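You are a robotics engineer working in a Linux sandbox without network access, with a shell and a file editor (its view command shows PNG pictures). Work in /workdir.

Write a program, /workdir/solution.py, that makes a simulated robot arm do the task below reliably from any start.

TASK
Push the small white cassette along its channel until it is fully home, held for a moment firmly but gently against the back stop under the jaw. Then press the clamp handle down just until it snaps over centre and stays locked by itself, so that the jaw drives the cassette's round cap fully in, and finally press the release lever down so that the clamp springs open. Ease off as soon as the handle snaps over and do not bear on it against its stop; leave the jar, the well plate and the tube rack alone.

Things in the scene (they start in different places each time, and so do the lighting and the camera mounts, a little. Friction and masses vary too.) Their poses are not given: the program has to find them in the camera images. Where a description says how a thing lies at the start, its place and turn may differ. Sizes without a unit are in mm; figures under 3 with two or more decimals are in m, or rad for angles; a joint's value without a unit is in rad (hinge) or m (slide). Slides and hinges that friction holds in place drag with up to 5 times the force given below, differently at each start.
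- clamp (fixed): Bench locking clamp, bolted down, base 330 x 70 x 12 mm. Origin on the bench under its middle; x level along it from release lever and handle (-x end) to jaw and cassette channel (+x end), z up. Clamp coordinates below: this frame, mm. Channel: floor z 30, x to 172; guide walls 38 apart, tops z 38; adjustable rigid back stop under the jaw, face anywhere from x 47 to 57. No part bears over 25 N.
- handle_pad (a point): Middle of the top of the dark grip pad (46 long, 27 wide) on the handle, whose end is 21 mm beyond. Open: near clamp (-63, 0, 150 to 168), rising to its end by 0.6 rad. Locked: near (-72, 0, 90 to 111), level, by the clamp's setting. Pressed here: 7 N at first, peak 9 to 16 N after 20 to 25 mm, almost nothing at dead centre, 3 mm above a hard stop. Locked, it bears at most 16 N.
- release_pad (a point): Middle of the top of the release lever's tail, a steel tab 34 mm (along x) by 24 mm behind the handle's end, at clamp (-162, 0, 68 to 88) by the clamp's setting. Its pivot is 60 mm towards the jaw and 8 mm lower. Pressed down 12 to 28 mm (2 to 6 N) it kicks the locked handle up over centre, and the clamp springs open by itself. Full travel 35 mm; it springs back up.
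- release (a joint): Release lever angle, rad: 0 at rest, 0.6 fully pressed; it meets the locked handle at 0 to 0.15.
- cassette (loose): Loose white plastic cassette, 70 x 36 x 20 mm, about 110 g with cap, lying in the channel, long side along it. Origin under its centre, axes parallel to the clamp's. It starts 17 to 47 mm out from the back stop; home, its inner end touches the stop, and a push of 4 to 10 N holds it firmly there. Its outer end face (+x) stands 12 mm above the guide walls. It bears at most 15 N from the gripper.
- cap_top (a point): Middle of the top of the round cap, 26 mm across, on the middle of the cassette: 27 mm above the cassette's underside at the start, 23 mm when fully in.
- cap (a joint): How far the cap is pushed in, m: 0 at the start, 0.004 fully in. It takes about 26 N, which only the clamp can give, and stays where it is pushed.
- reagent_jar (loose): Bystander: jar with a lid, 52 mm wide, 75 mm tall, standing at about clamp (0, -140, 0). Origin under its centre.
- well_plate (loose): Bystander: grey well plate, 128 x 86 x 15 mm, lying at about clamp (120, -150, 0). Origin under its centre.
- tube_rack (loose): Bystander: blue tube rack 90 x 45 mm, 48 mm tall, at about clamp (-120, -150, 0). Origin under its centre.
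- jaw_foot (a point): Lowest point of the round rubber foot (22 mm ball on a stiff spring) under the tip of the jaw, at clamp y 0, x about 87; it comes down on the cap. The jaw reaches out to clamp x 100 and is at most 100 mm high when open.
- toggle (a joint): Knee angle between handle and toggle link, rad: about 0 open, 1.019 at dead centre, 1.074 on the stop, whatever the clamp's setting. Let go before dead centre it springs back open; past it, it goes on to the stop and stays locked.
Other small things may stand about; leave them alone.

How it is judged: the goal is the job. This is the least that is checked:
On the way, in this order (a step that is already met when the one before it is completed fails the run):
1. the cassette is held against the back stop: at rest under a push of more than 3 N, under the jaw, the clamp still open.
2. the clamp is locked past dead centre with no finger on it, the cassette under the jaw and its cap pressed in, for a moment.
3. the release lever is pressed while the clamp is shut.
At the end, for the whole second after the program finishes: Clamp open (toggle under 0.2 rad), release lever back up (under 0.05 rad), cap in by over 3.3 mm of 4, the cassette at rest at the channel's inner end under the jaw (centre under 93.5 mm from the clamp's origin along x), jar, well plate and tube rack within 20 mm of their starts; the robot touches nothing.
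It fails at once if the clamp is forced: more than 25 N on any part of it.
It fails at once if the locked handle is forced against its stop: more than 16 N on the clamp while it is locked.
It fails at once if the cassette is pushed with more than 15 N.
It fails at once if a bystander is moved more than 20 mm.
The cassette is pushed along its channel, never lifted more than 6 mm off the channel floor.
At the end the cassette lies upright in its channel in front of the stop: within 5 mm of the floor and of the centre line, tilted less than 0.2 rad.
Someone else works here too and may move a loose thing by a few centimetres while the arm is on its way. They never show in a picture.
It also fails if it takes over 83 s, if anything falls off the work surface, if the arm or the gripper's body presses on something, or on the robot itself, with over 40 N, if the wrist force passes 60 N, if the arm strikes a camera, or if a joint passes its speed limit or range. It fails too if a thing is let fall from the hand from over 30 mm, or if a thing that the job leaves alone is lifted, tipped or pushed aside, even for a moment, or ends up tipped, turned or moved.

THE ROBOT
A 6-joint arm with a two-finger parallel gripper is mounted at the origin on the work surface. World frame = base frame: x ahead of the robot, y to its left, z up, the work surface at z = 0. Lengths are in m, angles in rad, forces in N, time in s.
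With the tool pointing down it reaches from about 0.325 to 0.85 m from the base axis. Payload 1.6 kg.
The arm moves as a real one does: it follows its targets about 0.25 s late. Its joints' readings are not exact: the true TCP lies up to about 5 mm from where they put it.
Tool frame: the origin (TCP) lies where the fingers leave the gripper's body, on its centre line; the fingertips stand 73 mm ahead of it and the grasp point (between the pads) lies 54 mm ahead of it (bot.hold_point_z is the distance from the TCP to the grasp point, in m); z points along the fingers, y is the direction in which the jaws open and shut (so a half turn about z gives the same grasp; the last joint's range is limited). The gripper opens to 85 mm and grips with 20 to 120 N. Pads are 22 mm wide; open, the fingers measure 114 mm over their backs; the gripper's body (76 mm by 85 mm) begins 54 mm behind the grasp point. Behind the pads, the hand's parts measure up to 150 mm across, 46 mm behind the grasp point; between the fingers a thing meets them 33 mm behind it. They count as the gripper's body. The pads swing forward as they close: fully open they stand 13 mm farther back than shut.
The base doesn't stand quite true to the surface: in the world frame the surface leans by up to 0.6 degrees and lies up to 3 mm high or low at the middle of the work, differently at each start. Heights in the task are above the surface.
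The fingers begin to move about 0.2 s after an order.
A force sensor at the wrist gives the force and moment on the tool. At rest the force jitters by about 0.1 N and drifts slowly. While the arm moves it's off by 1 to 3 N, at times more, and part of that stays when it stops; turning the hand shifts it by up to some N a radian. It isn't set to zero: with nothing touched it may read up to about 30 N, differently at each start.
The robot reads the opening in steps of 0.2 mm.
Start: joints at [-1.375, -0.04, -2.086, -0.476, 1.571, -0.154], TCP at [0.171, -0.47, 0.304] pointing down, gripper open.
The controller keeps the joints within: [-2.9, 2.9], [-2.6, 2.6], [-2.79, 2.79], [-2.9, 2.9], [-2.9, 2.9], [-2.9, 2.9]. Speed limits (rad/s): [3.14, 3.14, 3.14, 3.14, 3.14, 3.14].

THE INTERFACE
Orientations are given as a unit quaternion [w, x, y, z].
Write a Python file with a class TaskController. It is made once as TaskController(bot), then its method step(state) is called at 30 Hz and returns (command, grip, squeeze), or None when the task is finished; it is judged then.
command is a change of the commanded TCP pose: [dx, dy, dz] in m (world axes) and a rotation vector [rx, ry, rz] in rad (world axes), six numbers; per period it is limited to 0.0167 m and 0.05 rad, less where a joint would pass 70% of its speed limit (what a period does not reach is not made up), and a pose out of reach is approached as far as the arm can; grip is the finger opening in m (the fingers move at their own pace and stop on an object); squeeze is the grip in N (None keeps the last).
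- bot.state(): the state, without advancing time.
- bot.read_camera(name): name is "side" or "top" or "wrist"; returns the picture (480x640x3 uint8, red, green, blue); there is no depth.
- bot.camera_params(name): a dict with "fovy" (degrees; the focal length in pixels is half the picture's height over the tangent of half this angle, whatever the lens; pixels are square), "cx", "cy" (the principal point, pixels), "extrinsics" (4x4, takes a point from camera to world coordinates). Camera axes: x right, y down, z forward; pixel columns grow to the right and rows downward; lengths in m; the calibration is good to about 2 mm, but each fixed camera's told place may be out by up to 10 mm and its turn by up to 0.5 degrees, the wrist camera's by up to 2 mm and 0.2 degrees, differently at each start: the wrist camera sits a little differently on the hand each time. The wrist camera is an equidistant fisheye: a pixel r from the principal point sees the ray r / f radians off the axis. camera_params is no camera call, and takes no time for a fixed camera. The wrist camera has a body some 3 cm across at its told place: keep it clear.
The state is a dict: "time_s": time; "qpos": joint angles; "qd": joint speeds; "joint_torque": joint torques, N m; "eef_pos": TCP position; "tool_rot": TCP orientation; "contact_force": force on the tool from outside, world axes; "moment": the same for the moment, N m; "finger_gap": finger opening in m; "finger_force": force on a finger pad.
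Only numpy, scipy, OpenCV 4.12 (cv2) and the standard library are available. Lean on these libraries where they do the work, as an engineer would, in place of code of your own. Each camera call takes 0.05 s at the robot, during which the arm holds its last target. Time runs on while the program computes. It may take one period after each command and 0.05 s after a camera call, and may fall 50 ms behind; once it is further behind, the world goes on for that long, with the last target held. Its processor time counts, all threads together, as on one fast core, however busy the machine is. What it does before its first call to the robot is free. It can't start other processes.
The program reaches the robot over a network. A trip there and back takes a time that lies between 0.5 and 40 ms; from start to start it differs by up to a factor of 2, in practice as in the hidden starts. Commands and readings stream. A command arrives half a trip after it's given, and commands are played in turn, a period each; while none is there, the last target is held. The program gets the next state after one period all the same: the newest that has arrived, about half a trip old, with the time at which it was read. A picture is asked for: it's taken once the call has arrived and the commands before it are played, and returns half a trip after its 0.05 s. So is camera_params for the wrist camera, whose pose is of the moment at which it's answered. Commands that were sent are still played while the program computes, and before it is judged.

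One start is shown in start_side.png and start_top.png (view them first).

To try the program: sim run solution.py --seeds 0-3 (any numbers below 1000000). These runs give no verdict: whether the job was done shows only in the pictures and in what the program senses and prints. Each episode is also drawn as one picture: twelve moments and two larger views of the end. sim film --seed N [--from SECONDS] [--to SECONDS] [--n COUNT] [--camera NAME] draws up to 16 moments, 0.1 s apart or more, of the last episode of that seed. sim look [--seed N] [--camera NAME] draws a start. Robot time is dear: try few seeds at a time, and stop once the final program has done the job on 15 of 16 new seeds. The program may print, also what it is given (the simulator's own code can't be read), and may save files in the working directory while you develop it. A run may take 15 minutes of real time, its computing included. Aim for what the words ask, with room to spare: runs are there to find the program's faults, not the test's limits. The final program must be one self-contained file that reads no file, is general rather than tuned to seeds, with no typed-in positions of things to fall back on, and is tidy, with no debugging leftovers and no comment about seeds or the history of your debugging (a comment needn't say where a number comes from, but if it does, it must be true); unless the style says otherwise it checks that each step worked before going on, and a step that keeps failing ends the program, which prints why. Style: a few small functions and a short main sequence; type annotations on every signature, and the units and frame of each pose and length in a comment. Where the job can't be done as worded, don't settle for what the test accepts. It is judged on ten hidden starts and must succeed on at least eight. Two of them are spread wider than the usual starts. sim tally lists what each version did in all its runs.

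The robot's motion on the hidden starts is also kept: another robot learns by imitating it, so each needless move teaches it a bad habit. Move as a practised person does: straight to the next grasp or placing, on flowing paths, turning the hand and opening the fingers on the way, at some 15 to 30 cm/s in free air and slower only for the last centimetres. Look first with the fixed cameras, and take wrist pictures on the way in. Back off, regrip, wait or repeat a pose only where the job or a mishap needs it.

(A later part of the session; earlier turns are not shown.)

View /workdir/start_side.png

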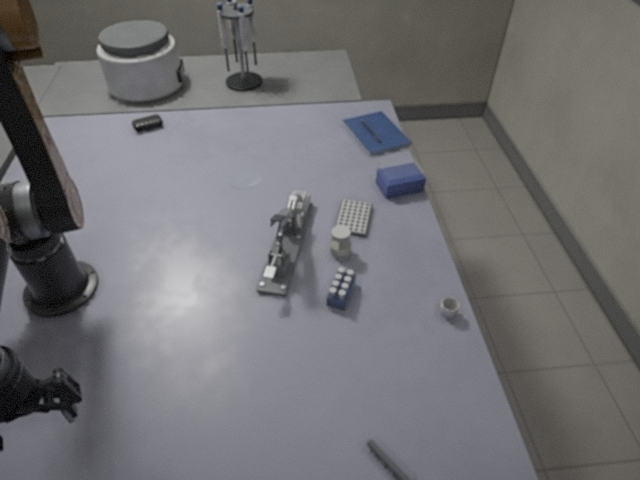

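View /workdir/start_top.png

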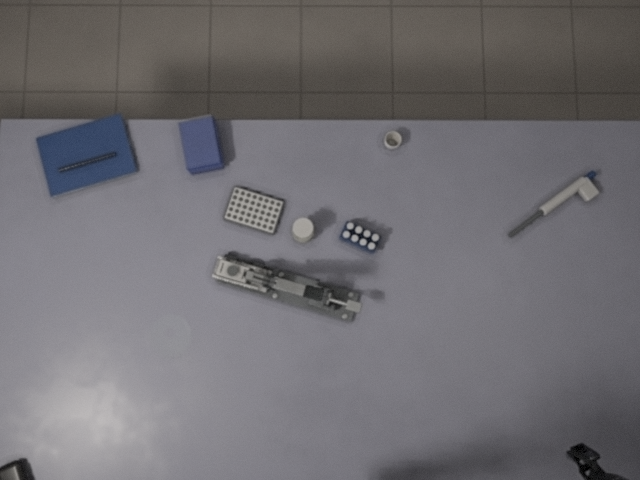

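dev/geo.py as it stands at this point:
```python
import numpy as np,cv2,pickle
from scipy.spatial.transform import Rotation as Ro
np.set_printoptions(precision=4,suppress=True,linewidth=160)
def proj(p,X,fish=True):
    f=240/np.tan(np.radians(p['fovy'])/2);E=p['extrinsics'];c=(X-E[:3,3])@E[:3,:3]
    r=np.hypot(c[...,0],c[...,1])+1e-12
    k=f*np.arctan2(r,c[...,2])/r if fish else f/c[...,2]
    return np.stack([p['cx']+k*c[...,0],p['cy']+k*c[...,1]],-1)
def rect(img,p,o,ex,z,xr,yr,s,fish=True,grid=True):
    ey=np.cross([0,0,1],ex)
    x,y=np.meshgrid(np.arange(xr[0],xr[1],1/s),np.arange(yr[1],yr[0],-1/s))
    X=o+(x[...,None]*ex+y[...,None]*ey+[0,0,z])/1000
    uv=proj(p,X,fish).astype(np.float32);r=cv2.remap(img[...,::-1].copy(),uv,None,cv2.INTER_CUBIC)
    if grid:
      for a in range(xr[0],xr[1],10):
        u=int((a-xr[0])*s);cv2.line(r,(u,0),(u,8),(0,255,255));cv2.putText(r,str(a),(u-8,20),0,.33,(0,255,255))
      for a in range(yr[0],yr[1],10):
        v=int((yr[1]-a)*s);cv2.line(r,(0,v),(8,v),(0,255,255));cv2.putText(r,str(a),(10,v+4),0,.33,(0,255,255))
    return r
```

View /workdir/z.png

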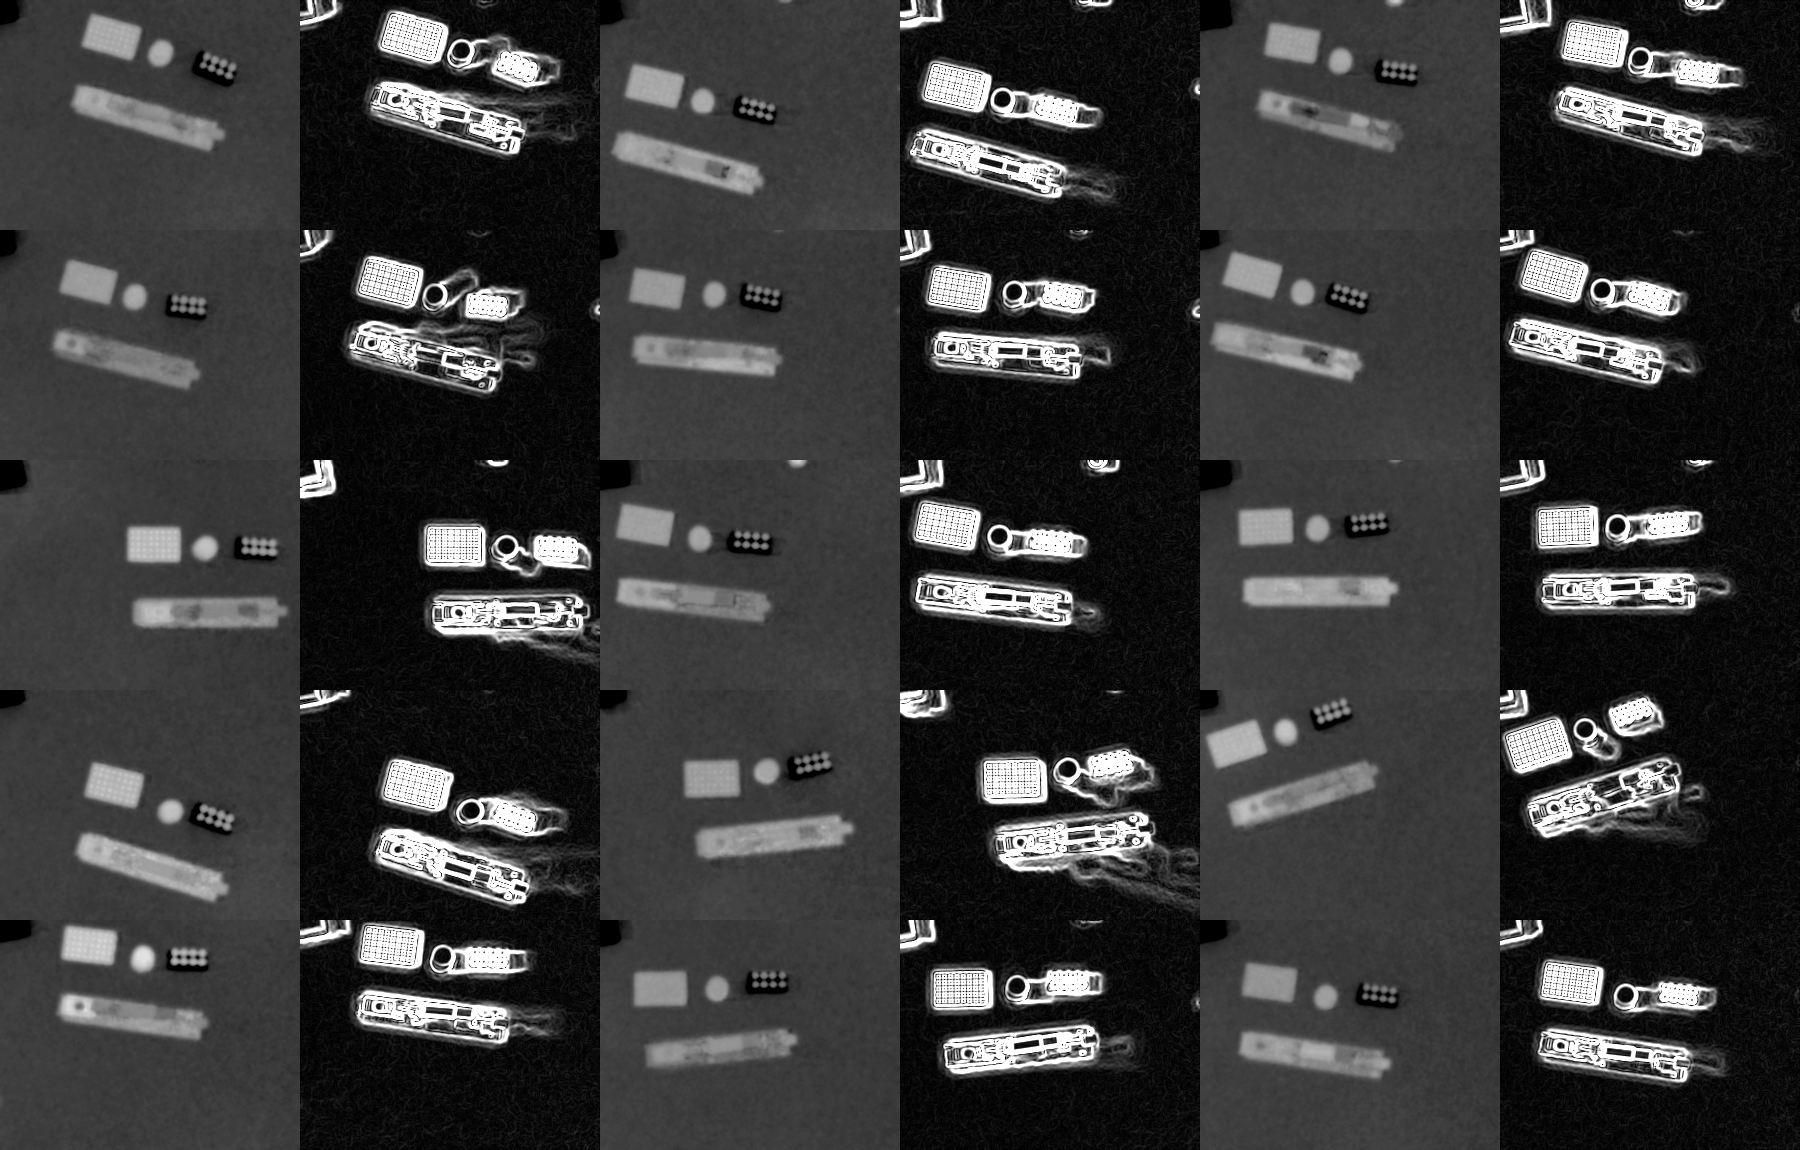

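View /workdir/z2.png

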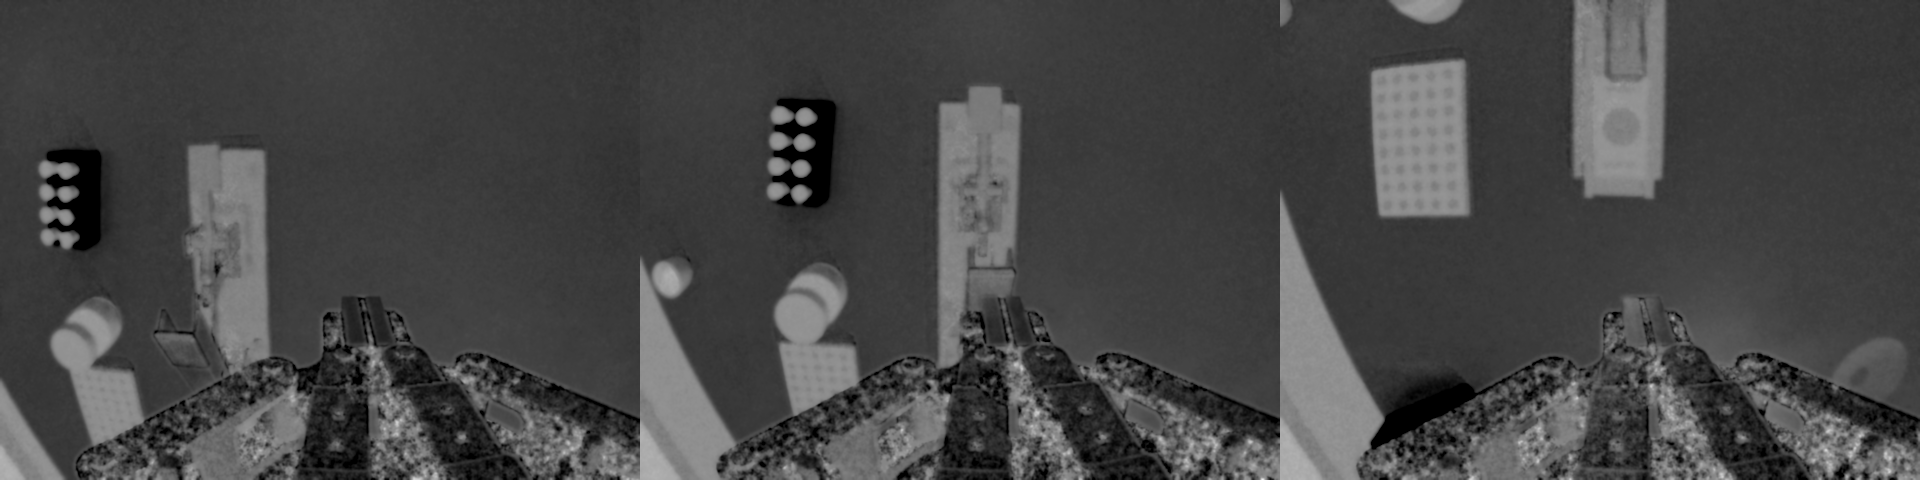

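```bash
cd /workdir; cat > dev/t2.py <<'E'
import sys,glob;sys.path.insert(0,'dev')
from geo import *
P,L,o,ex=pickle.load(open('dev/survey.pkl','rb'))
print(L[0][0]['eef_pos'],L[0][0]['time_s'])
for st,p in L[1:30:2]:print(st['time_s'],st['eef_pos']-L[0][0]['eef_pos'],p-L[0][0]['eef_pos'],st['contact_force'],st['finger_gap'])
for i in range(1,len(L)):
  if L[i][0]['time_s']-L[i-1][0]['time_s']>0.05: print(L[i-1][0]['time_s'],L[i][0]['time_s'],L[i-1][0]['eef_pos']-L[i-1][1],np.std([l[0]['contact_force'] for l in L[i-7:i]],0),np.std([l[0]['eef_pos'] for l in L[i-3:i]],0)*1e3)
t=np.array([l[0]['time_s'] for l in L[1:]]);x=np.array([l[0]['eef_pos'] for l in L[1:]]);c=np.array([l[1] for l in L[1:]])
for d in range(4,10):
  e=x[60+d:]-c[60:-d];print(d,e.mean(0),e.std(0))
E
python3 dev/t2.py
```

```text
[ 0.1713 -0.4687  0.3013] 0.0
0.0333 [-0. -0.  0.] [0. 0. 0.] [  4.3642   7.8594 -13.0481] 0.08534399999999999
0.1 [ 0.  0. -0.] [0.0002 0.0002 0.    ] [  4.1042   7.645  -12.9758] 0.08534399999999999
0.1667 [-0.  0. -0.] [0.0008 0.0008 0.    ] [  4.2258   7.8128 -12.9975] 0.08534399999999999
0.2333 [0. 0. 0.] [0.002  0.0022 0.0001] [  4.0474   7.6488 -13.1444] 0.082992
0.3 [0. 0. 0.] [0.0042 0.0045 0.0003] [  3.8738   7.6458 -13.2184] 0.07442399999999999
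0.3667 [0.0002 0.0001 0.0007] [0.0073 0.0079 0.0005] [  3.8009   7.8613 -13.1453] 0.06501599999999999
0.4333 [0.001  0.0009 0.0017] [0.0115 0.0125 0.0007] [  3.8824   7.3754 -12.8639] 0.055439999999999996
0.5 [0.0031 0.0029 0.0022] [0.0169 0.0183 0.0011] [  3.8124   7.5267 -13.0312] 0.045191999999999996
0.5667 [0.0061 0.0059 0.0027] [0.0234 0.0254 0.0015] [  3.8193   7.9379 -14.0748] 0.034776
0.6333 [0.0101 0.0098 0.0033] [0.0312 0.0338 0.002 ] [  3.5342   8.0266 -13.5552] 0.024191999999999998
0.7 [0.0151 0.015  0.0038] [0.0401 0.0434 0.0026] [  3.1061   7.4381 -13.1282] 0.013607999999999999
0.7667 [0.0211 0.0213 0.0042] [0.0501 0.0543 0.0032] [  2.5816   7.2312 -12.1446] 0.0033599999999999997
0.8333 [0.0282 0.0288 0.0047] [0.0611 0.0662 0.0039] [  2.8958   7.0078 -12.7988] 0.0
0.9 [0.0364 0.0375 0.0052] [0.073  0.0791 0.0047] [  3.5147   6.9907 -13.3738] 0.0
0.9667 [0.0458 0.0474 0.0059] [0.0857 0.0929 0.0055] [  3.0992   6.7604 -13.8979] 0.0
3.1 3.2 [-0.     -0.0011  0.0025] [0.0736 0.1622 0.1359] [0.0118 0.0042 0.0019]
4.7667 4.8667 [-0.0001 -0.0011  0.0026] [0.1493 0.1574 0.0987] [0.0321 0.0059 0.0026]
6.4333 6.5333 [ 0.     -0.0013  0.0026] [0.0591 0.0811 0.064 ] [0.0108 0.0376 0.0054]
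8.1 8.2083 [ 0.0001 -0.0013  0.0027] [0.1377 0.1704 0.0801] [0.0045 0.0438 0.0206]
9.775 9.8833 [ 0.0001 -0.001   0.0028] [0.2104 0.1095 0.111 ] [0.008  0.0035 0.047 ]
11.45 11.5583 [ 0.0001 -0.0011  0.0026] [0.0959 0.1108 0.0372] [0.0202 0.0028 0.0031]
13.125 13.2333 [ 0.     -0.0011  0.0023] [0.0483 0.127  0.1278] [0.0024 0.0042 0.0513]
4 [-0.0007 -0.0028  0.0029] [0.0053 0.0079 0.0053]
5 [-0.0004 -0.0023  0.0028] [0.0037 0.0055 0.0037]
6 [-0.0002 -0.0018  0.0027] [0.0023 0.0031 0.0023]
7 [-0.     -0.0013  0.0026] [0.0013 0.0013 0.0012]
8 [ 0.0002 -0.0008  0.0025] [0.0017 0.0024 0.0016]
9 [ 0.0004 -0.0004  0.0024] [0.003  0.0047 0.003 ]
```

```bash
cd /workdir; cat > dev/head.py <<'E'
"""Push the cassette home, lock the toggle clamp on it, and release the clamp again.

The shut fingers serve as one pushing finger, and the wrist camera always trails it on the
release lever's side, so the hand keeps one heading for the whole job.

Frames and units
  world: the robot's base frame, m.
  clamp: the task's clamp frame, mm (x from the release lever to the channel, z up).
Angles are in rad, forces in N, times in s.
"""
from __future__ import annotations

from collections import deque
from collections.abc import Generator
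from dataclasses import dataclass
from typing import Any, TypeVar

import cv2
import numpy as np
from scipy.optimize import least_squares
from scipy.spatial.transform import Rotation

T = TypeVar("T")
Array = np.ndarray
Command = tuple[Array, float, float]
Steps = Generator[Command, None, T]  # yields one command a period, returns a T

MM = 1e-3  # m
PERIOD = 1 / 30  # s
TRIES = 3

# The robot.
START_TARGET = np.array([0.171, -0.47, 0.304])  # the commanded TCP at the start: world, m
TIP = np.array([0.0, 0.0, 0.073])  # middle of the shut fingertips: tool frame, m
TIP_HALF = 11.0  # half the fingertips' width along clamp x, mm
SQUEEZE = 40.0  # N
CRUISE = 280.0  # mm/s
ACCELERATION = 800.0  # mm/s^2
EXPOSURE = 0.05  # from a picture being taken to the end of its camera call, s
FINGER_ROW = 285  # the fingers hide the wrist picture below this row, pixels

# The clamp and the cassette: clamp frame, mm.
BASE_HALF = (165.0, 35.0)
BASE_TOP = 12.0
CASSETTE_HALF = (35.0, 18.0)
CASSETTE_TOP = 50.0
HOME_FACE = (117.0, 127.0)  # x of the cassette's outer face at home, by the back stop's setting
HANDLE_OPEN = (150.0, 168.0)  # z of the open handle's pad, by the clamp's setting
WELL_PLATE = np.array([120.0, -150.0, 15.0])  # tells the clamp's two ends apart


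class StepFailed(Exception):
    """A step of the job could not be done; the message says why."""


# ---------------------------------------------------------------------------- geometry

@dataclass(frozen=True)
class Frame:
    """An upright frame whose own coordinates are in mm."""

    origin: Array  # world, m
    yaw: float  # of its x axis about world z

    @property
    def axes(self) -> Array:
        """The frame's axes as columns, in world axes."""
        c, s = np.cos(self.yaw), np.sin(self.yaw)
        return np.array([[c, -s, 0.0], [s, c, 0.0], [0.0, 0.0, 1.0]])

    def world(self, points: Array) -> Array:
        """Points of this frame (mm) in the world (m)."""
        return self.origin + MM * np.asarray(points) @ self.axes.T

    def local(self, points: Array) -> Array:
        """Points of the world (m) in this frame (mm)."""
        return (points - self.origin) @ self.axes / MM

    def moved(self, x: float = 0.0, y: float = 0.0, z: float = 0.0, turn: float = 0.0) -> Frame:
        """This frame shifted along its own axes (mm), then turned."""
        return Frame(self.world(np.array([x, y, z])), self.yaw + turn)


def grid(x: Array, y: Array, z: float) -> Array:
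    """Points of a level plane, x along the columns and y along the rows, in the arguments' unit."""
    return np.stack(np.broadcast_arrays(x[None, :], y[:, None], z), axis=-1)


def box_edges(x0: float, x1: float, half_y: float, z: float, pitch: float) -> Array:
    """Rows of (point, outward normal) round a level rectangle centred on y = 0; mm."""
    along = np.arange(x0 + pitch, x1 - pitch / 2, pitch)
    across = np.linspace(-half_y, half_y, int(4 * half_y / pitch))[2:-2]
    sides = [(x, s * half_y, z, 0, s, 0) for x in along for s in (-1, 1)]
    ends = [(x, y, z, s, 0, 0) for y in across for x, s in ((x0, -1), (x1, 1))]
    return np.array(sides + ends, float)


# ---------------------------------------------------------------------------- vision

@dataclass(frozen=True)
class Picture:
    """An image with the camera that took it."""

    rgb: Array
    params: dict[str, Any]
    pose: Array  # 4x4, camera to world, m
    on_wrist: bool

    def project(self, points: Array) -> Array:
        """Pixels (column, row) of points of the world (m)."""
        focal = self.rgb.shape[0] / 2 / np.tan(np.radians(self.params["fovy"]) / 2)
        ray = (points - self.pose[:3, 3]) @ self.pose[:3, :3]
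        off_axis = np.hypot(ray[..., :1], ray[..., 1:2]) + 1e-9
        depth = ray[..., 2:]
        scale = np.arctan2(off_axis, depth) / off_axis if self.on_wrist else 1 / depth
        return focal * scale * ray[..., :2] + (self.params["cx"], self.params["cy"])

    def sample(self, channel: Array, points: Array) -> Array:
        """The channel at a 2-D array of points of the world (m); NaN where they are out of view."""
        visible = channel[:FINGER_ROW] if self.on_wrist else channel
        return cv2.remap(visible, self.project(points).astype(np.float32), None, cv2.INTER_LINEAR,
                         borderMode=cv2.BORDER_CONSTANT, borderValue=float("nan"))

    def brightness(self) -> Array:
        """Log brightness, in which an edge is as strong in shade as in light."""
        grey = cv2.cvtColor(self.rgb, cv2.COLOR_RGB2GRAY).astype(np.float32)
        return cv2.log(cv2.GaussianBlur(grey, (0, 0), 0.7) + 8)

    def tint(self) -> Array:
        """How much greener than the bench each pixel is. Shadows hardly show in it."""
        logs = cv2.log(cv2.GaussianBlur(self.rgb.astype(np.float32), (0, 0), 1.0) + 8)
        tint = logs @ np.array([-0.25, 1.0, -0.75], np.float32)
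        return tint - np.median(tint[::8, ::8])


def fit_edges(picture: Picture, channel: Array, frame: Frame, edges: Array,
              reaches: tuple[float, ...], fit_height: bool) -> tuple[Frame, float]:
    """Move the frame until the channel falls across each of its edges (rows of point, normal; mm).

    Each round seeks the edges within one of the reaches (mm). Returns the frame and the share of
    the visible edge points that ended within 1.5 pixels of an edge of the picture.
    """
    share = 0.0
    for reach in reaches:
        offsets = np.linspace(-reach, reach, 41)
        probes = frame.world(edges[:, None, :3] + offsets[:, None] * edges[:, None, 3:])
        profiles = picture.sample(channel, probes)
        seen = np.isfinite(profiles).all(axis=1)
        if seen.sum() < 20:
            return frame, 0.0
        pixels = picture.project(probes[seen])
        steepest = np.gradient(profiles[seen], axis=1).argmin(axis=1)
        found = pixels[np.arange(len(pixels)), steepest]
        normals = pixels[:, -1] - pixels[:, 0]
        normals /= np.linalg.norm(normals, axis=1, keepdims=True)

        def shifted(p: Array) -> Frame:
            return frame.moved(p[0], p[1], p[3] if fit_height else 0.0, p[2] / 100)

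        def misses(p: Array) -> Array:
            return ((picture.project(shifted(p).world(edges[seen, :3])) - found) * normals).sum(1)

        fit = least_squares(misses, np.zeros(3 + fit_height), loss="cauchy",
                            f_scale=max(0.5, reach / 6), max_nfev=15)
        frame, share = shifted(fit.x), float(np.mean(np.abs(fit.fun) < 1.5))
    return frame, share


def fit_base(picture: Picture, clamp: Frame, reaches: tuple[float, ...]) -> tuple[Frame, float]:
    """Refine the clamp's frame on the outline of its base and the end of its channel (mm)."""
    base = box_edges(-BASE_HALF[0], BASE_HALF[0], BASE_HALF[1], BASE_TOP, 4.0)
    base = base[(base[:, 3] == 0) | ((base[:, 3] < 0) & (np.abs(base[:, 1]) > 18))]
    channel_end = [(172.0, y, 30.0, 1, 0, 0) for y in np.linspace(-15, 15, 12)]
    return fit_edges(picture, picture.tint(), clamp, np.vstack([base, channel_end]), reaches, False)


def find_clamp(top: Picture) -> Frame | None:
    """Seek the clamp's base at every place and heading within the arm's reach."""
    cell = 5.0  # mm
    x, y = np.arange(200, 950, cell), np.arange(-550, 550, cell)  # world, mm
    tint = top.tint()
    plan = np.nan_to_num(top.sample(tint, grid(x, y, BASE_TOP) * MM)).clip(0, 0.05)
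    span = np.arange(-200, 201, cell)  # mm
    best, clamp = -np.inf, Frame(np.zeros(3), 0.0)
    for yaw in np.radians(np.arange(0, 180, 3)):
        local = np.abs(grid(span, span, 0.0) @ Frame(np.zeros(3), yaw).axes)[..., :2]
        outside = (local - BASE_HALF).max(axis=-1)  # mm
        inner, rim = outside <= 0, (outside > 0) & (outside < 25)
        scores = cv2.filter2D(plan, -1, (inner / inner.sum() - rim / rim.sum()).astype(np.float32))
        _, score, _, (col, row) = cv2.minMaxLoc(scores)
        if score > best:
            best, clamp = score, Frame(np.array([x[col], y[row], 0.0]) * MM, yaw)
    plate = WELL_PLATE + grid(np.linspace(-60, 60, 13), np.linspace(-40, 40, 9), 0.0)
    clamp = max((clamp, clamp.moved(turn=np.pi)),
                key=lambda f: np.nan_to_num(top.sample(tint, f.world(plate))).mean())
    clamp, share = fit_base(top, clamp, (14.0, 7.0))
    return clamp if best > 0.012 and share > 0.5 else None


def find_cassette(wrist: Picture, clamp: Frame) -> Frame | None:
    """The cassette's frame: under its centre at bench height, so its z is the clamp's (mm).

    Only its outer half is used, since the jaw may hide the rest.
    """
    length, width = CASSETTE_HALF
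    bar = (25.0, 28.0, 12.0)  # the dark bar on its top: from x, to x, half width; mm
    cap_radius, cap_top = 13.0, 57.0  # mm
    brightness = wrist.brightness()

    u, v = np.meshgrid(np.arange(5.0, 38.0), np.arange(-17.0, 18.0))  # cassette frame, mm
    dark = (np.hypot(u, v) < cap_radius) | (u > length)
    dark |= (u >= bar[0]) & (u <= bar[1]) & (np.abs(v) <= bar[2])
    x, y = np.arange(70.0, 230.0), np.arange(-25.0, 26.0)  # clamp frame, mm
    plan = np.nan_to_num(wrist.sample(brightness, clamp.world(grid(x, y, CASSETTE_TOP))))
    scores = cv2.matchTemplate(plan, (~dark).astype(np.float32), cv2.TM_CCOEFF_NORMED)
    _, score, _, (col, row) = cv2.minMaxLoc(scores)
    cassette = clamp.moved(x[col] - u[0, 0], y[row] - v[0, 0])

    body = box_edges(-length, length, width, CASSETTE_TOP - 0.5, 2.0)
    inward = np.array([1, 1, 1, -1, -1, -1])
    around = np.linspace(-np.pi, np.pi, 40, endpoint=False)
    rim = [(cap_radius * c, cap_radius * s, cap_top, -c, -s, 0)
           for c, s in zip(np.cos(around), np.sin(around))]
    edges = np.vstack([body, box_edges(*bar, CASSETTE_TOP, 1.5) * inward, rim])
    edges = edges[clamp.local(cassette.origin)[0] + edges[:, 0] > 104]  # clear of the jaw
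    cassette, share = fit_edges(wrist, brightness, cassette, edges, (2.5, 1.2), True)
    print('cassette',round(score,2),round(share,2),clamp.local(cassette.origin).round(1),round(cassette.yaw-clamp.yaw,3)) #DEV
    return cassette if score > 0.5 and share > 0.6 else None
E
cat > dev/t3.py <<'E'
import sys,glob,time;sys.path.insert(0,'dev')
from geo import *
from head import *
d=pickle.load(open('dev/d0.pkl','rb'));p=d['top'][1]
out=[]
for f in sorted(glob.glob('dev/top/*.png')):
    im=cv2.imread(f)[...,::-1].copy();pic=Picture(im,p,p['extrinsics'],False)
    t=time.process_time();c=find_clamp(pic);t=time.process_time()-t
    print(f,c,round(t,3),c and fit_base(pic,c,(7,))[1])
    if c:
      r=rect(im,p,c.origin,c.axes[:,0],12,(-200,200),(-60,60),1.2,False,False);cv2.rectangle(r,(42,30),(438,114),(0,255,255));out.append(r)
cv2.imwrite('z.png',np.vstack([np.hstack(out[i:i+3]) for i in range(0,len(out)//3*3,3)]))
c=find_clamp(Picture(d['top'][0],p,p['extrinsics'],False))
P,L,o,ex=pickle.load(open('dev/survey.pkl','rb'))
for im,p,st in P:
    pic=Picture(im,p,p['extrinsics'],True)
    t=time.process_time();c2,sh=fit_base(pic,c,(25,8,3));t1=time.process_time()
    print(c.local(c2.origin),c2.yaw-c.yaw,sh,t1-t)
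    k=find_cassette(pic,c2);print('   ',k and c.local(k.origin),time.process_time()-t1)
E
OMP_NUM_THREADS=1 python3 dev/t3.py
```

View /workdir/z.png

```text
dev/top/000.png Frame(origin=array([ 0.5964, -0.0597,  0.    ]), yaw=np.float64(1.276516521002717)) 0.147 0.9680851063829787
dev/top/001.png Frame(origin=array([ 0.5022, -0.0255,  0.    ]), yaw=np.float64(1.843404915966487)) 0.142 0.723404255319149
dev/top/002.png Frame(origin=array([0.4922, 0.0774, 0.    ]), yaw=np.float64(1.3016846671903146)) 0.139 0.9680851063829787
dev/top/003.png Frame(origin=array([ 0.6266, -0.0471,  0.    ]), yaw=np.float64(1.5865267441979594)) 0.139 0.7978723404255319
dev/top/004.png Frame(origin=array([ 0.5898, -0.0208,  0.    ]), yaw=np.float64(1.2972255528489312)) 0.139 0.7127659574468085
dev/top/005.png Frame(origin=array([ 0.6417, -0.0783,  0.    ]), yaw=np.float64(1.4529998824348946)) 0.14 0.8085106382978723
dev/top/100.png Frame(origin=array([ 0.571 , -0.0099,  0.    ]), yaw=np.float64(1.3114349939819443)) 0.139 0.8404255319148937
dev/top/101.png Frame(origin=array([0.6165, 0.0654, 0.    ]), yaw=np.float64(1.6022217587310494)) 0.139 0.9468085106382979
dev/top/102.png Frame(origin=array([0.5789, 0.0328, 0.    ]), yaw=np.float64(1.4666975654329168)) 0.138 0.8829787234042553
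dev/top/103.png Frame(origin=array([ 0.4946, -0.0621,  0.    ]), yaw=np.float64(1.7873526595186116)) 0.138 0.9627659574468085
dev/top/104.png Frame(origin=array([0.5895, 0.08  , 0.    ]), yaw=np.float64(1.3356219220897592)) 0.139 0.9627659574468085
dev/top/105.png Frame(origin=array([ 0.539 , -0.0203,  0.    ]), yaw=np.float64(1.5529118202614922)) 0.137 0.9202127659574468
dev/top/106.png Frame(origin=array([ 0.5124, -0.2007,  0.    ]), yaw=np.float64(1.5718464737653186)) 0.139 0.925531914893617
dev/top/107.png Frame(origin=array([0.6409, 0.0902, 0.    ]), yaw=np.float64(1.7086281997456163)) 0.137 0.8776595744680851
dev/top/108.png Frame(origin=array([0.5459, 0.0608, 0.    ]), yaw=np.float64(1.4451331533186538)) 0.144 0.7446808510638298
dev/top/109.png Frame(origin=array([ 0.6627, -0.0506,  0.    ]), yaw=np.float64(1.4433258146213717)) 0.14 0.898936170212766
dev/top/110.png Frame(origin=array([0.5643, 0.004 , 0.    ]), yaw=np.float64(1.5643870866301344)) 0.14 0.851063829787234
dev/top/111.png Frame(origin=array([0.6165, 0.0495, 0.    ]), yaw=np.float64(1.6691250492452334)) 0.138 0.8936170212765957
dev/top/112.png Frame(origin=array([ 0.4594, -0.0676,  0.    ]), yaw=np.float64(1.2610628074122057)) 0.136 0.925531914893617
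dev/top/113.png Frame(origin=array([ 0.4413, -0.1731,  0.    ]), yaw=np.float64(1.624436114234944)) 0.136 0.8563829787234043
dev/top/114.png Frame(origin=array([ 0.5267, -0.1178,  0.    ]), yaw=np.float64(1.6639284823070906)) 0.138 0.925531914893617
dev/top/115.png Frame(origin=array([ 0.6233, -0.1126,  0.    ]), yaw=np.float64(1.7727899068398132)) 0.139 0.8670212765957447
dev/top/116.png Frame(origin=array([0.6281, 0.037 , 0.    ]), yaw=np.float64(1.8570971552587812)) 0.14 0.8936170212765957
dev/top/117.png Frame(origin=array([ 0.4797, -0.0857,  0.    ]), yaw=np.float64(1.4815327632366417)) 0.138 0.9202127659574468
dev/top/118.png Frame(origin=array([ 0.6463, -0.0305,  0.    ]), yaw=np.float64(1.4213989787759413)) 0.139 0.8563829787234043
dev/top/119.png Frame(origin=array([ 0.5212, -0.0621,  0.    ]), yaw=np.float64(1.3499336090089618)) 0.135 0.8829787234042553
dev/top/120.png Frame(origin=array([0.5685, 0.0014, 0.    ]), yaw=np.float64(1.680740880218245)) 0.141 0.5904255319148937
dev/top/121.png Frame(origin=array([0.5543, 0.0068, 0.    ]), yaw=np.float64(1.638641673273411)) 0.138 0.7340425531914894
dev/top/122.png Frame(origin=array([0.5565, 0.0162, 0.    ]), yaw=np.float64(1.4172485727998603)) 0.139 0.7978723404255319
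dev/top/123.png Frame(origin=array([ 0.505 , -0.1758,  0.    ]), yaw=np.float64(1.3694644810863599)) 0.137 0.8457446808510638
[-11.823    2.6109   0.    ] -0.007099193679926508 0.8461538461538461 0.013965920000000409
Traceback (most recent call last):
  File "/workdir/dev/t3.py", line 19, in <module>
    k=find_cassette(pic,c2);print('   ',k and c.local(k.origin),time.process_time()-t1)
  File "/workdir/dev/head.py", line 226, in find_cassette
    cassette, share = fit_edges(wrist, brightness, cassette, edges, (2.5, 1.2), True)
                      ~~~~~~~~~^^^^^^^^^^^^^^^^^^^^^^^^^^^^^^^^^^^^^^^^^^^^^^^^^^^^^^
  File "/workdir/dev/head.py", line 147, in fit_edges
    profiles = picture.sample(channel, probes)
  File "/workdir/dev/head.py", line 121, in sample
    return cv2.remap(visible, self.project(points).astype(np.float32), None, cv2.INTER_LINEAR,
           ~~~~~~~~~^^^^^^^^^^^^^^^^^^^^^^^^^^^^^^^^^^^^^^^^^^^^^^^^^^^^^^^^^^^^^^^^^^^^^^^^^^
cv2.error: OpenCV(4.12.0) /io/opencv/modules/imgproc/src/imgwarp.cpp:1703: error: (-215:Assertion failed) !_map1.empty() in function 'remap'
```

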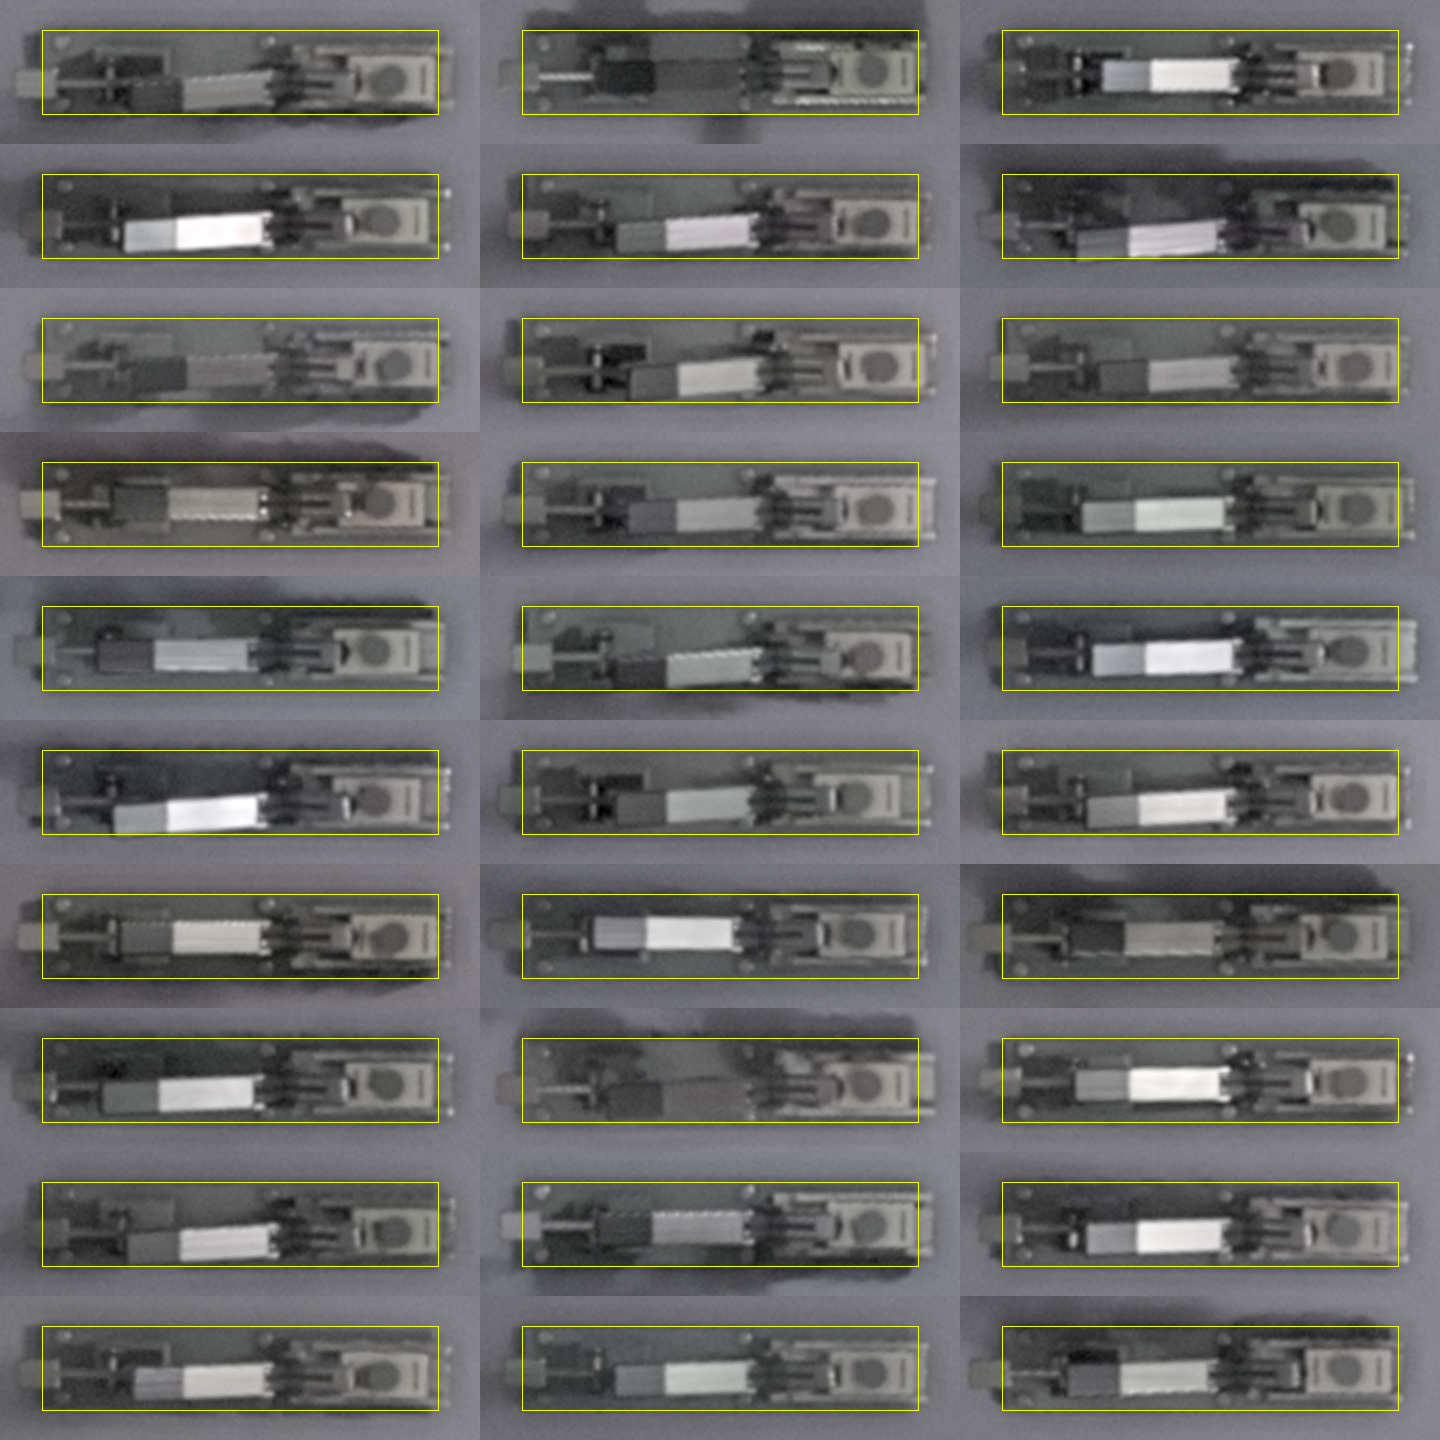

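```bash
cd /workdir; python3 - <<'E'
s=open('dev/head.py').read()
s=s.replace("""    clamp, share = fit_base(top, clamp, (14.0, 7.0))
    return clamp if best > 0.012 and share > 0.5 else None""","""    print('top',round(best,3)) #DEV
    return fit_base(top, clamp, (14.0, 7.0))[0] if best > 0.01 else None""")
s=s.replace("""    cassette = clamp.moved(x[col] - u[0, 0], y[row] - v[0, 0])
""","""    if score < 0.5:
        return None
    cassette = clamp.moved(x[col] - u[0, 0], y[row] - v[0, 0])
""").replace("score > 0.5 and share > 0.6","share > 0.6").replace("np.arange(70.0, 230.0)","np.arange(80.0, 230.0)")
open('dev/head.py','w').write(s)
E
OMP_NUM_THREADS=1 python3 dev/t3.py | grep -v ^dev/top | tr '\n' '|' | sed 's/|top//g' | tr '|' '\n'
```

```text
top 0.037 0.034 0.039 0.033 0.028 0.022 0.029 0.037 0.036 0.04 0.036 0.042 0.035 0.037 0.031 0.031 0.041 0.035 0.043 0.031 0.04 0.034 0.034 0.038 0.037 0.032 0.028 0.03 0.035 0.038 0.037
[-11.823    2.6109   0.    ] -0.007099193679926508 0.8461538461538461 0.014405989999999314
    None 0.0035207200000000327
[-6.4779  3.0314  0.    ] -0.006488513289970355 0.9583333333333334 0.010664349999999878
    None 0.0021819299999998876
[-9.3442  4.0148  0.    ] -0.006594512325758695 0.8852459016393442 0.011717519999999482
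    None 0.0019902500000004153
[-2.4675  4.0253  0.    ] -0.0014514287850668772 0.927710843373494 0.009474839999999318
cassette 0.86 0.97 [119.6  -0.2   4.9] -0.004
    [117.0877   3.6787   4.8628] 0.010199250000000326
[-2.3533  4.6715  0.    ] -0.006468467568632841 0.875 0.012213309999999922
cassette 0.85 0.96 [119.6  -0.2   3.6] 0.007
    [117.2575   3.6481   3.6497] 0.011236139999999395
[-2.6588  3.8176  0.    ] -0.004561761542795084 0.9230769230769231 0.009286700000000536
cassette 0.81 0.93 [119.6   0.8   4.7] -0.004
    [116.9496   4.0277   4.6857] 0.013068220000000075
[-3.0179  3.6952  0.    ] -0.0018999831480099871 0.8860759493670886 0.009319520000000026
cassette 0.86 0.96 [119.3   2.4  12.4] 0.011
    [116.2692   5.8753  12.3758] 0.014963870000000767
[-97.2324   3.6604   0.    ] -0.0038593035264054 0.719626168224299 0.015430090000000618
    None 0.002044649999999315
```

```bash
cd /workdir; sed -i 's/(172.0, y, 30.0, 1, 0, 0)/(174.0, y, 30.0, 1, 0, 0)/; s/np.abs(base\[:, 1\]) > 18/np.abs(base[:, 1]) > 21/' dev/head.py
cat > dev/arm.py <<'E'


# ---------------------------------------------------------------------------- the arm

class Arm:
    """Steers the fingertip in the clamp's frame (mm) and reads the robot's senses."""

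    def __init__(self, bot: Any) -> None:
        self.bot = bot
        self.state = bot.state()
        self.history = deque([self.state], maxlen=30)
        self.cameras = {name: bot.camera_params(name) for name in ("top", "wrist")}
        # The wrist camera's pose in the tool frame, m; taken while the arm stands still.
        self.mount = np.linalg.inv(tool_pose(self.state)) @ self.cameras["wrist"]["extrinsics"]
        self.clamp = Frame(np.zeros(3), 0.0)  # replaced once the clamp has been seen
        self.rotation = Rotation.from_matrix(tool_pose(self.state)[:3, :3])  # commanded, world
        self.target = START_TARGET + self.rotation.apply(TIP)  # commanded fingertip: world, m
        self.velocity = np.zeros(3)  # of the target: clamp axes, mm/s
        self.force_zero = np.zeros(3)  # world axes, N

    def update(self, state: dict[str, Any]) -> None:
        """Take in a state, if it is newer than the last."""
        if state["time_s"] > self.state["time_s"]:
            self.state = state
            self.history.append(state)

    @property
    def aim(self) -> Array:
        """Where the fingertip is commanded to be: clamp frame, mm."""
        return self.clamp.local(self.target)

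    @property
    def tip(self) -> Array:
        """Where the fingertip is: clamp frame, mm."""
        return self.clamp.local(tool_pose(self.state)[:3] @ np.append(TIP, 1.0))

    def sensed(self, periods: int) -> Array:
        """The wrist sensor's force, averaged over the last periods: world axes, N."""
        return np.mean([s["contact_force"] for s in list(self.history)[-periods:]], axis=0)

    def tare(self) -> None:
        """Take the force of the last moment, when nothing was touched, as zero."""
        self.force_zero = self.sensed(6)

    def force(self, periods: int = 1) -> Array:
        """Force on the fingers from outside: clamp axes, N."""
        return (self.sensed(periods) - self.force_zero) @ self.clamp.axes

    def look(self, name: str) -> Picture:
        """Take a picture; a wrist picture gets the pose that the moving hand had at the time."""
        rgb, params = self.bot.read_camera(name), self.cameras[name]
        if name != "wrist":
            return Picture(rgb, params, params["extrinsics"], False)
        self.update(self.bot.state())
        before, after = self.history[-2], self.history[-1]
        back = min(1.0, EXPOSURE / (after["time_s"] - before["time_s"]))
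        pose = back * tool_pose(before) + (1 - back) * tool_pose(after)
        return Picture(rgb, params, pose @ self.mount, True)

    def drive(self, velocity: Array, turn: Array | None = None) -> Command:
        """One period at a fingertip velocity (clamp axes, mm/s), turning about the tip (world)."""
        turn = np.zeros(3) if turn is None else turn
        tcp = self.target - self.rotation.apply(TIP)  # world, m
        self.velocity = np.asarray(velocity, float)
        self.target = self.clamp.world(self.aim + self.velocity * PERIOD)
        self.rotation = Rotation.from_rotvec(turn) * self.rotation
        return np.append(self.target - self.rotation.apply(TIP) - tcp, turn), 0.0, SQUEEZE

    def move(self, goal: tuple[float, float, float], speed: float = CRUISE, end_speed: float = 0.0,
             blend: float = 0.0, lean: float = 0.0) -> Steps[None]:
        """Flow towards a goal (clamp frame, mm) until within blend (mm) of it; speeds in mm/s.

        On the way the hand turns to its working heading, its body leaning towards clamp +x.
        """
        upright = Rotation.from_matrix(self.clamp.axes * (-1, 1, -1))
        attitude = upright * Rotation.from_rotvec([0.0, lean, 0.0])
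        while (left := np.linalg.norm(goal - self.aim)) > max(blend, 0.3):
            pace = min(speed, np.sqrt(end_speed**2 + ACCELERATION * (left - blend)))
            velocity = self.velocity + capped((goal - self.aim) / left * pace - self.velocity,
                                              ACCELERATION * PERIOD)
            step = np.linalg.norm(velocity) * PERIOD  # mm
            if step >= left:
                velocity = (goal - self.aim) / PERIOD
            turn = (attitude * self.rotation.inv()).as_rotvec() * min(1.0, step / (left - blend))
            yield self.drive(velocity, capped(turn, 0.02))

    def hold(self, seconds: float) -> Steps[None]:
        """Keep the target still."""
        for _ in range(round(seconds / PERIOD)):
            yield self.drive(np.zeros(3))


def tool_pose(state: dict[str, Any]) -> Array:
    """4x4 pose of the TCP in the world, m."""
    pose = np.eye(4)
    pose[:3, :3] = Rotation.from_quat(state["tool_rot"], scalar_first=True).as_matrix()
    pose[:3, 3] = state["eef_pos"]
    return pose


def capped(vector: Array, limit: float) -> Array:
    """The vector, shortened to the limit if it is longer."""
    return vector * min(1.0, limit / (np.linalg.norm(vector) + 1e-12))
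E
cat > dev/job0.py <<'E'

LEAN=0.12
def sight(arm,reaches):
    pic=arm.look('wrist')
    c,sh=fit_base(pic,arm.clamp,reaches)
    print('base',arm.tip.round(),round(sh,2),arm.clamp.local(c.origin).round(1),round(c.yaw-arm.clamp.yaw,4))
    arm.clamp=c
    return pic
def job(arm):
    arm.clamp=find_clamp(arm.look('top'))
    yield from arm.move((0,20,215),end_speed=CRUISE,blend=50,lean=LEAN)
    yield from arm.move((185,0,130),end_speed=120,blend=15,lean=LEAN)
    yield from arm.move((185,0,100),120,end_speed=120,blend=5,lean=LEAN)
    k=find_cassette(sight(arm,(25,8,3)),arm.clamp)
    x=arm.clamp.local(k.origin)[0]+35+TIP_HALF+8
    yield from arm.move((x,0,62),120,end_speed=50,blend=2,lean=LEAN)
    k=find_cassette(sight(arm,(5,2)),arm.clamp)
    arm.clamp=arm.clamp.moved(z=arm.clamp.local(k.origin)[2])
    yield from arm.move((x,0,40),50,lean=LEAN)
    yield from arm.hold(.6)
    k=find_cassette(sight(arm,(5,2)),arm.clamp)
    arm.tare(); arm.phase='push'
    while arm.force()[0]<3 and arm.aim[0]>120:
        yield arm.drive((-25 if arm.aim[0]>127+TIP_HALF+3 else -3,0,0))
    yield from arm.hold(1)
    print('home',arm.tip,arm.aim,arm.force())
    find_cassette(arm.look('wrist'),arm.clamp)
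    arm.phase='tohandle'
    yield from arm.move((150,0,55),100,end_speed=100,blend=8,lean=LEAN)
    yield from arm.move((130,0,140),end_speed=CRUISE,blend=30)
    yield from arm.move((-20,0,200),end_speed=150,blend=30)
    yield from arm.move((-56,0,180),end_speed=30,blend=1)
    sight(arm,(6,2))
    yield from arm.move((-56,0,178))
    yield from arm.hold(.5)
    sight(arm,(6,2)); arm.look('top')
    arm.tare(); arm.phase='handle'
    while arm.force()[2]<2.5 and arm.aim[2]>135:
        yield arm.drive((0,0,-20))
    t0=arm.tip; print('touch',t0)
    low=False
    while True:
        d=t0[2]-arm.aim[2]; f=arm.force()[2]
        if d>35 and f<1.5: low=True
        if (low and f>3) or d>68 or np.linalg.norm(arm.force())>21: break
        x=-56-(np.sqrt(99**2-(43.4-d)**2)-89)
        yield arm.drive((np.clip((x-arm.aim[0])*10,-15,15),0,-20 if d<45 else -4))
    zl=arm.tip[2]; print('end',arm.tip,arm.force())
    arm.phase='lift'
    yield from arm.move((arm.aim[0],0,zl+15),60)
    yield from arm.hold(.5)
    print(arm.force())
    yield from arm.move((-171,0,zl+10),end_speed=60,blend=10)
    yield from arm.move((-171,0,zl-14),60)
    yield from arm.hold(.5)
    arm.look('top');arm.look('side');arm.look('wrist')
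    arm.tare(); arm.phase='release'
    while arm.aim[2]>zl-22.5-31 and arm.force()[2]<9:
        yield arm.drive((0,0,-15))
    yield from arm.hold(.5)
    arm.look('top');arm.look('side');arm.look('wrist')
    arm.phase='up'
    yield from arm.move((-171,0,zl+20),150)
    yield from arm.hold(.5)
    arm.look('top');arm.look('side');arm.look('wrist')

class TaskController:
    def __init__(self,bot):
        self.arm=Arm(bot); self.arm.cameras['side']=bot.camera_params('side'); self.steps=job(self.arm)
    def step(self,state):
        self.arm.update(state)
        return next(self.steps,None)
E
cat > dev/log.py <<'E'

import pickle, traceback, os, glob
_TC=TaskController; _look=Arm.look; LOG=[]; PICS=[]
def _lk(self,name):
    n=len(LOG); p=_look(self,name); PICS.append(dict(name=name,rgb=p.rgb,params=p.params,pose=p.pose,n=n,state=self.state,clamp=(self.clamp.origin,self.clamp.yaw),mount=self.mount)); return p
Arm.look=_lk
class TaskController(_TC):
    def __init__(s,bot):
        LOG.clear();PICS.clear();super().__init__(bot)
    def step(s,state):
        try: r=super().step(state)
        except Exception: traceback.print_exc(); print(traceback.format_exc()); r=None
        a=s.arm
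        g=s.steps;names=[]
        while g is not None and hasattr(g,'gi_code'): names.append(g.gi_code.co_name); g=g.gi_yieldfrom
        LOG.append(dict(state=state,t=state['time_s'],tip=a.tip,aim=a.aim,f=a.force(),target=a.target,phase=getattr(a,'phase','/'.join(names[1:])),clamp=(a.clamp.origin,a.clamp.yaw)))
        if r is None:
            fn='/workdir/dev/logs/%03d.pkl'%len(glob.glob('/workdir/dev/logs/*.pkl'))
            while os.path.exists(fn): fn=fn[:-4]+'b.pkl'
            pickle.dump((LOG,PICS),open(fn,'wb'));print(fn)
        return r
E
cat > dev/plot.py <<'E'
import sys;sys.path.insert(0,'dev')
from geo import *
def panel(series,W=900,H=330,title=''):
    im=np.full((H,W,3),255,np.uint8)
    X=np.concatenate([s[0] for s in series]);Y=np.concatenate([s[1] for s in series])
    x0,x1,y0,y1=X.min(),X.max()+1e-6,Y.min(),Y.max()+1e-6
    fx=lambda x:(40+(x-x0)/(x1-x0)*(W-50));fy=lambda y:(H-20-(y-y0)/(y1-y0)*(H-40))
    def ticks(a,b):
        s=10**np.floor(np.log10((b-a)/5));s*=[k for k in(1,2,5,10) if (b-a)/(s*k)<16][0];return np.arange(np.ceil(a/s)*s,b,s)
    for x in ticks(x0,x1):cv2.line(im,(int(fx(x)),0),(int(fx(x)),H-20),(225,)*3);cv2.putText(im,'%g'%round(x,3),(int(fx(x))-8,H-5),0,.4,(0,0,0))
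    for y in ticks(y0,y1):cv2.line(im,(40,int(fy(y))),(W,int(fy(y))),(225,)*3);cv2.putText(im,'%g'%round(y,3),(2,int(fy(y))+4),0,.4,(0,0,0))
    for (x,y),c in zip(series,[(0,0,220),(0,160,0),(220,0,0),(0,0,0),(200,0,200),(0,180,220),(200,200,0),(120,120,120)]*4):cv2.polylines(im,[np.c_[fx(x),fy(y)].astype(np.int32)],False,c,1,cv2.LINE_AA)
    cv2.putText(im,title,(50,14),0,.5,(0,0,0));return im
def load(n):
    L,P=pickle.load(open(f'dev/logs/{n}.pkl','rb'));D={k:np.array([l[k] for l in L]) for k in('t','tip','aim','f','phase')};return D,L,P
E
mkdir -p dev/logs; cat dev/head.py dev/arm.py dev/job0.py dev/log.py > dev/run.py; sim run dev/run.py --seeds 0
```

```text
seed 0: ran (27.1 s, 0.17 s of it while the program computed)
  peaks (forces smoothed over 0.04 s; joint_speed as a share of its limit): {'wrist_N': 16.47, 'joint_speed': 0.31}
  printed:
    top 0.038
    base [176.   2. 124.] 0.96 [-3.9  4.4  0. ] -0.0042
    cassette 0.87 0.86 [121.7  -0.    1.8] 0.001
    base [182.  -2.  80.] 0.89 [-0.3  0.2  0. ] -0.0014
    cassette 0.82 0.94 [121.7  -0.4   4.3] 0.005
    base [176.  -0.  40.] 0.92 [-15.7  -0.3   0. ] -0.0006
    cassette 0.59 0.92 [138.    0.2  -1.5] 0.004
    home [150.40135787   0.73584557  41.54231812] [144.68693682   0.46065662  40.02138827] [16.89495664 -1.52275682  0.1504247 ]
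    base [-42.  -1. 184.] 0.75 [-2.  -0.7  0. ] 0.0057
    base [-55.  -0. 178.] 0.76 [-3.3  0.1  0. ] 0.0029
    touch [-52.14805945  -0.43380224 178.10911684]
    end [-6.28799120e+01 -1.10052530e-01  1.10770562e+02] [-0.09915271 -2.37199906 -2.90452545]
    [ 0.07864419 -2.18742244 -3.09012682]
    /workdir/dev/logs/000.pkl
seed 0 drawn, picture: /workdir/pics/film_3_0.png
1 run
```

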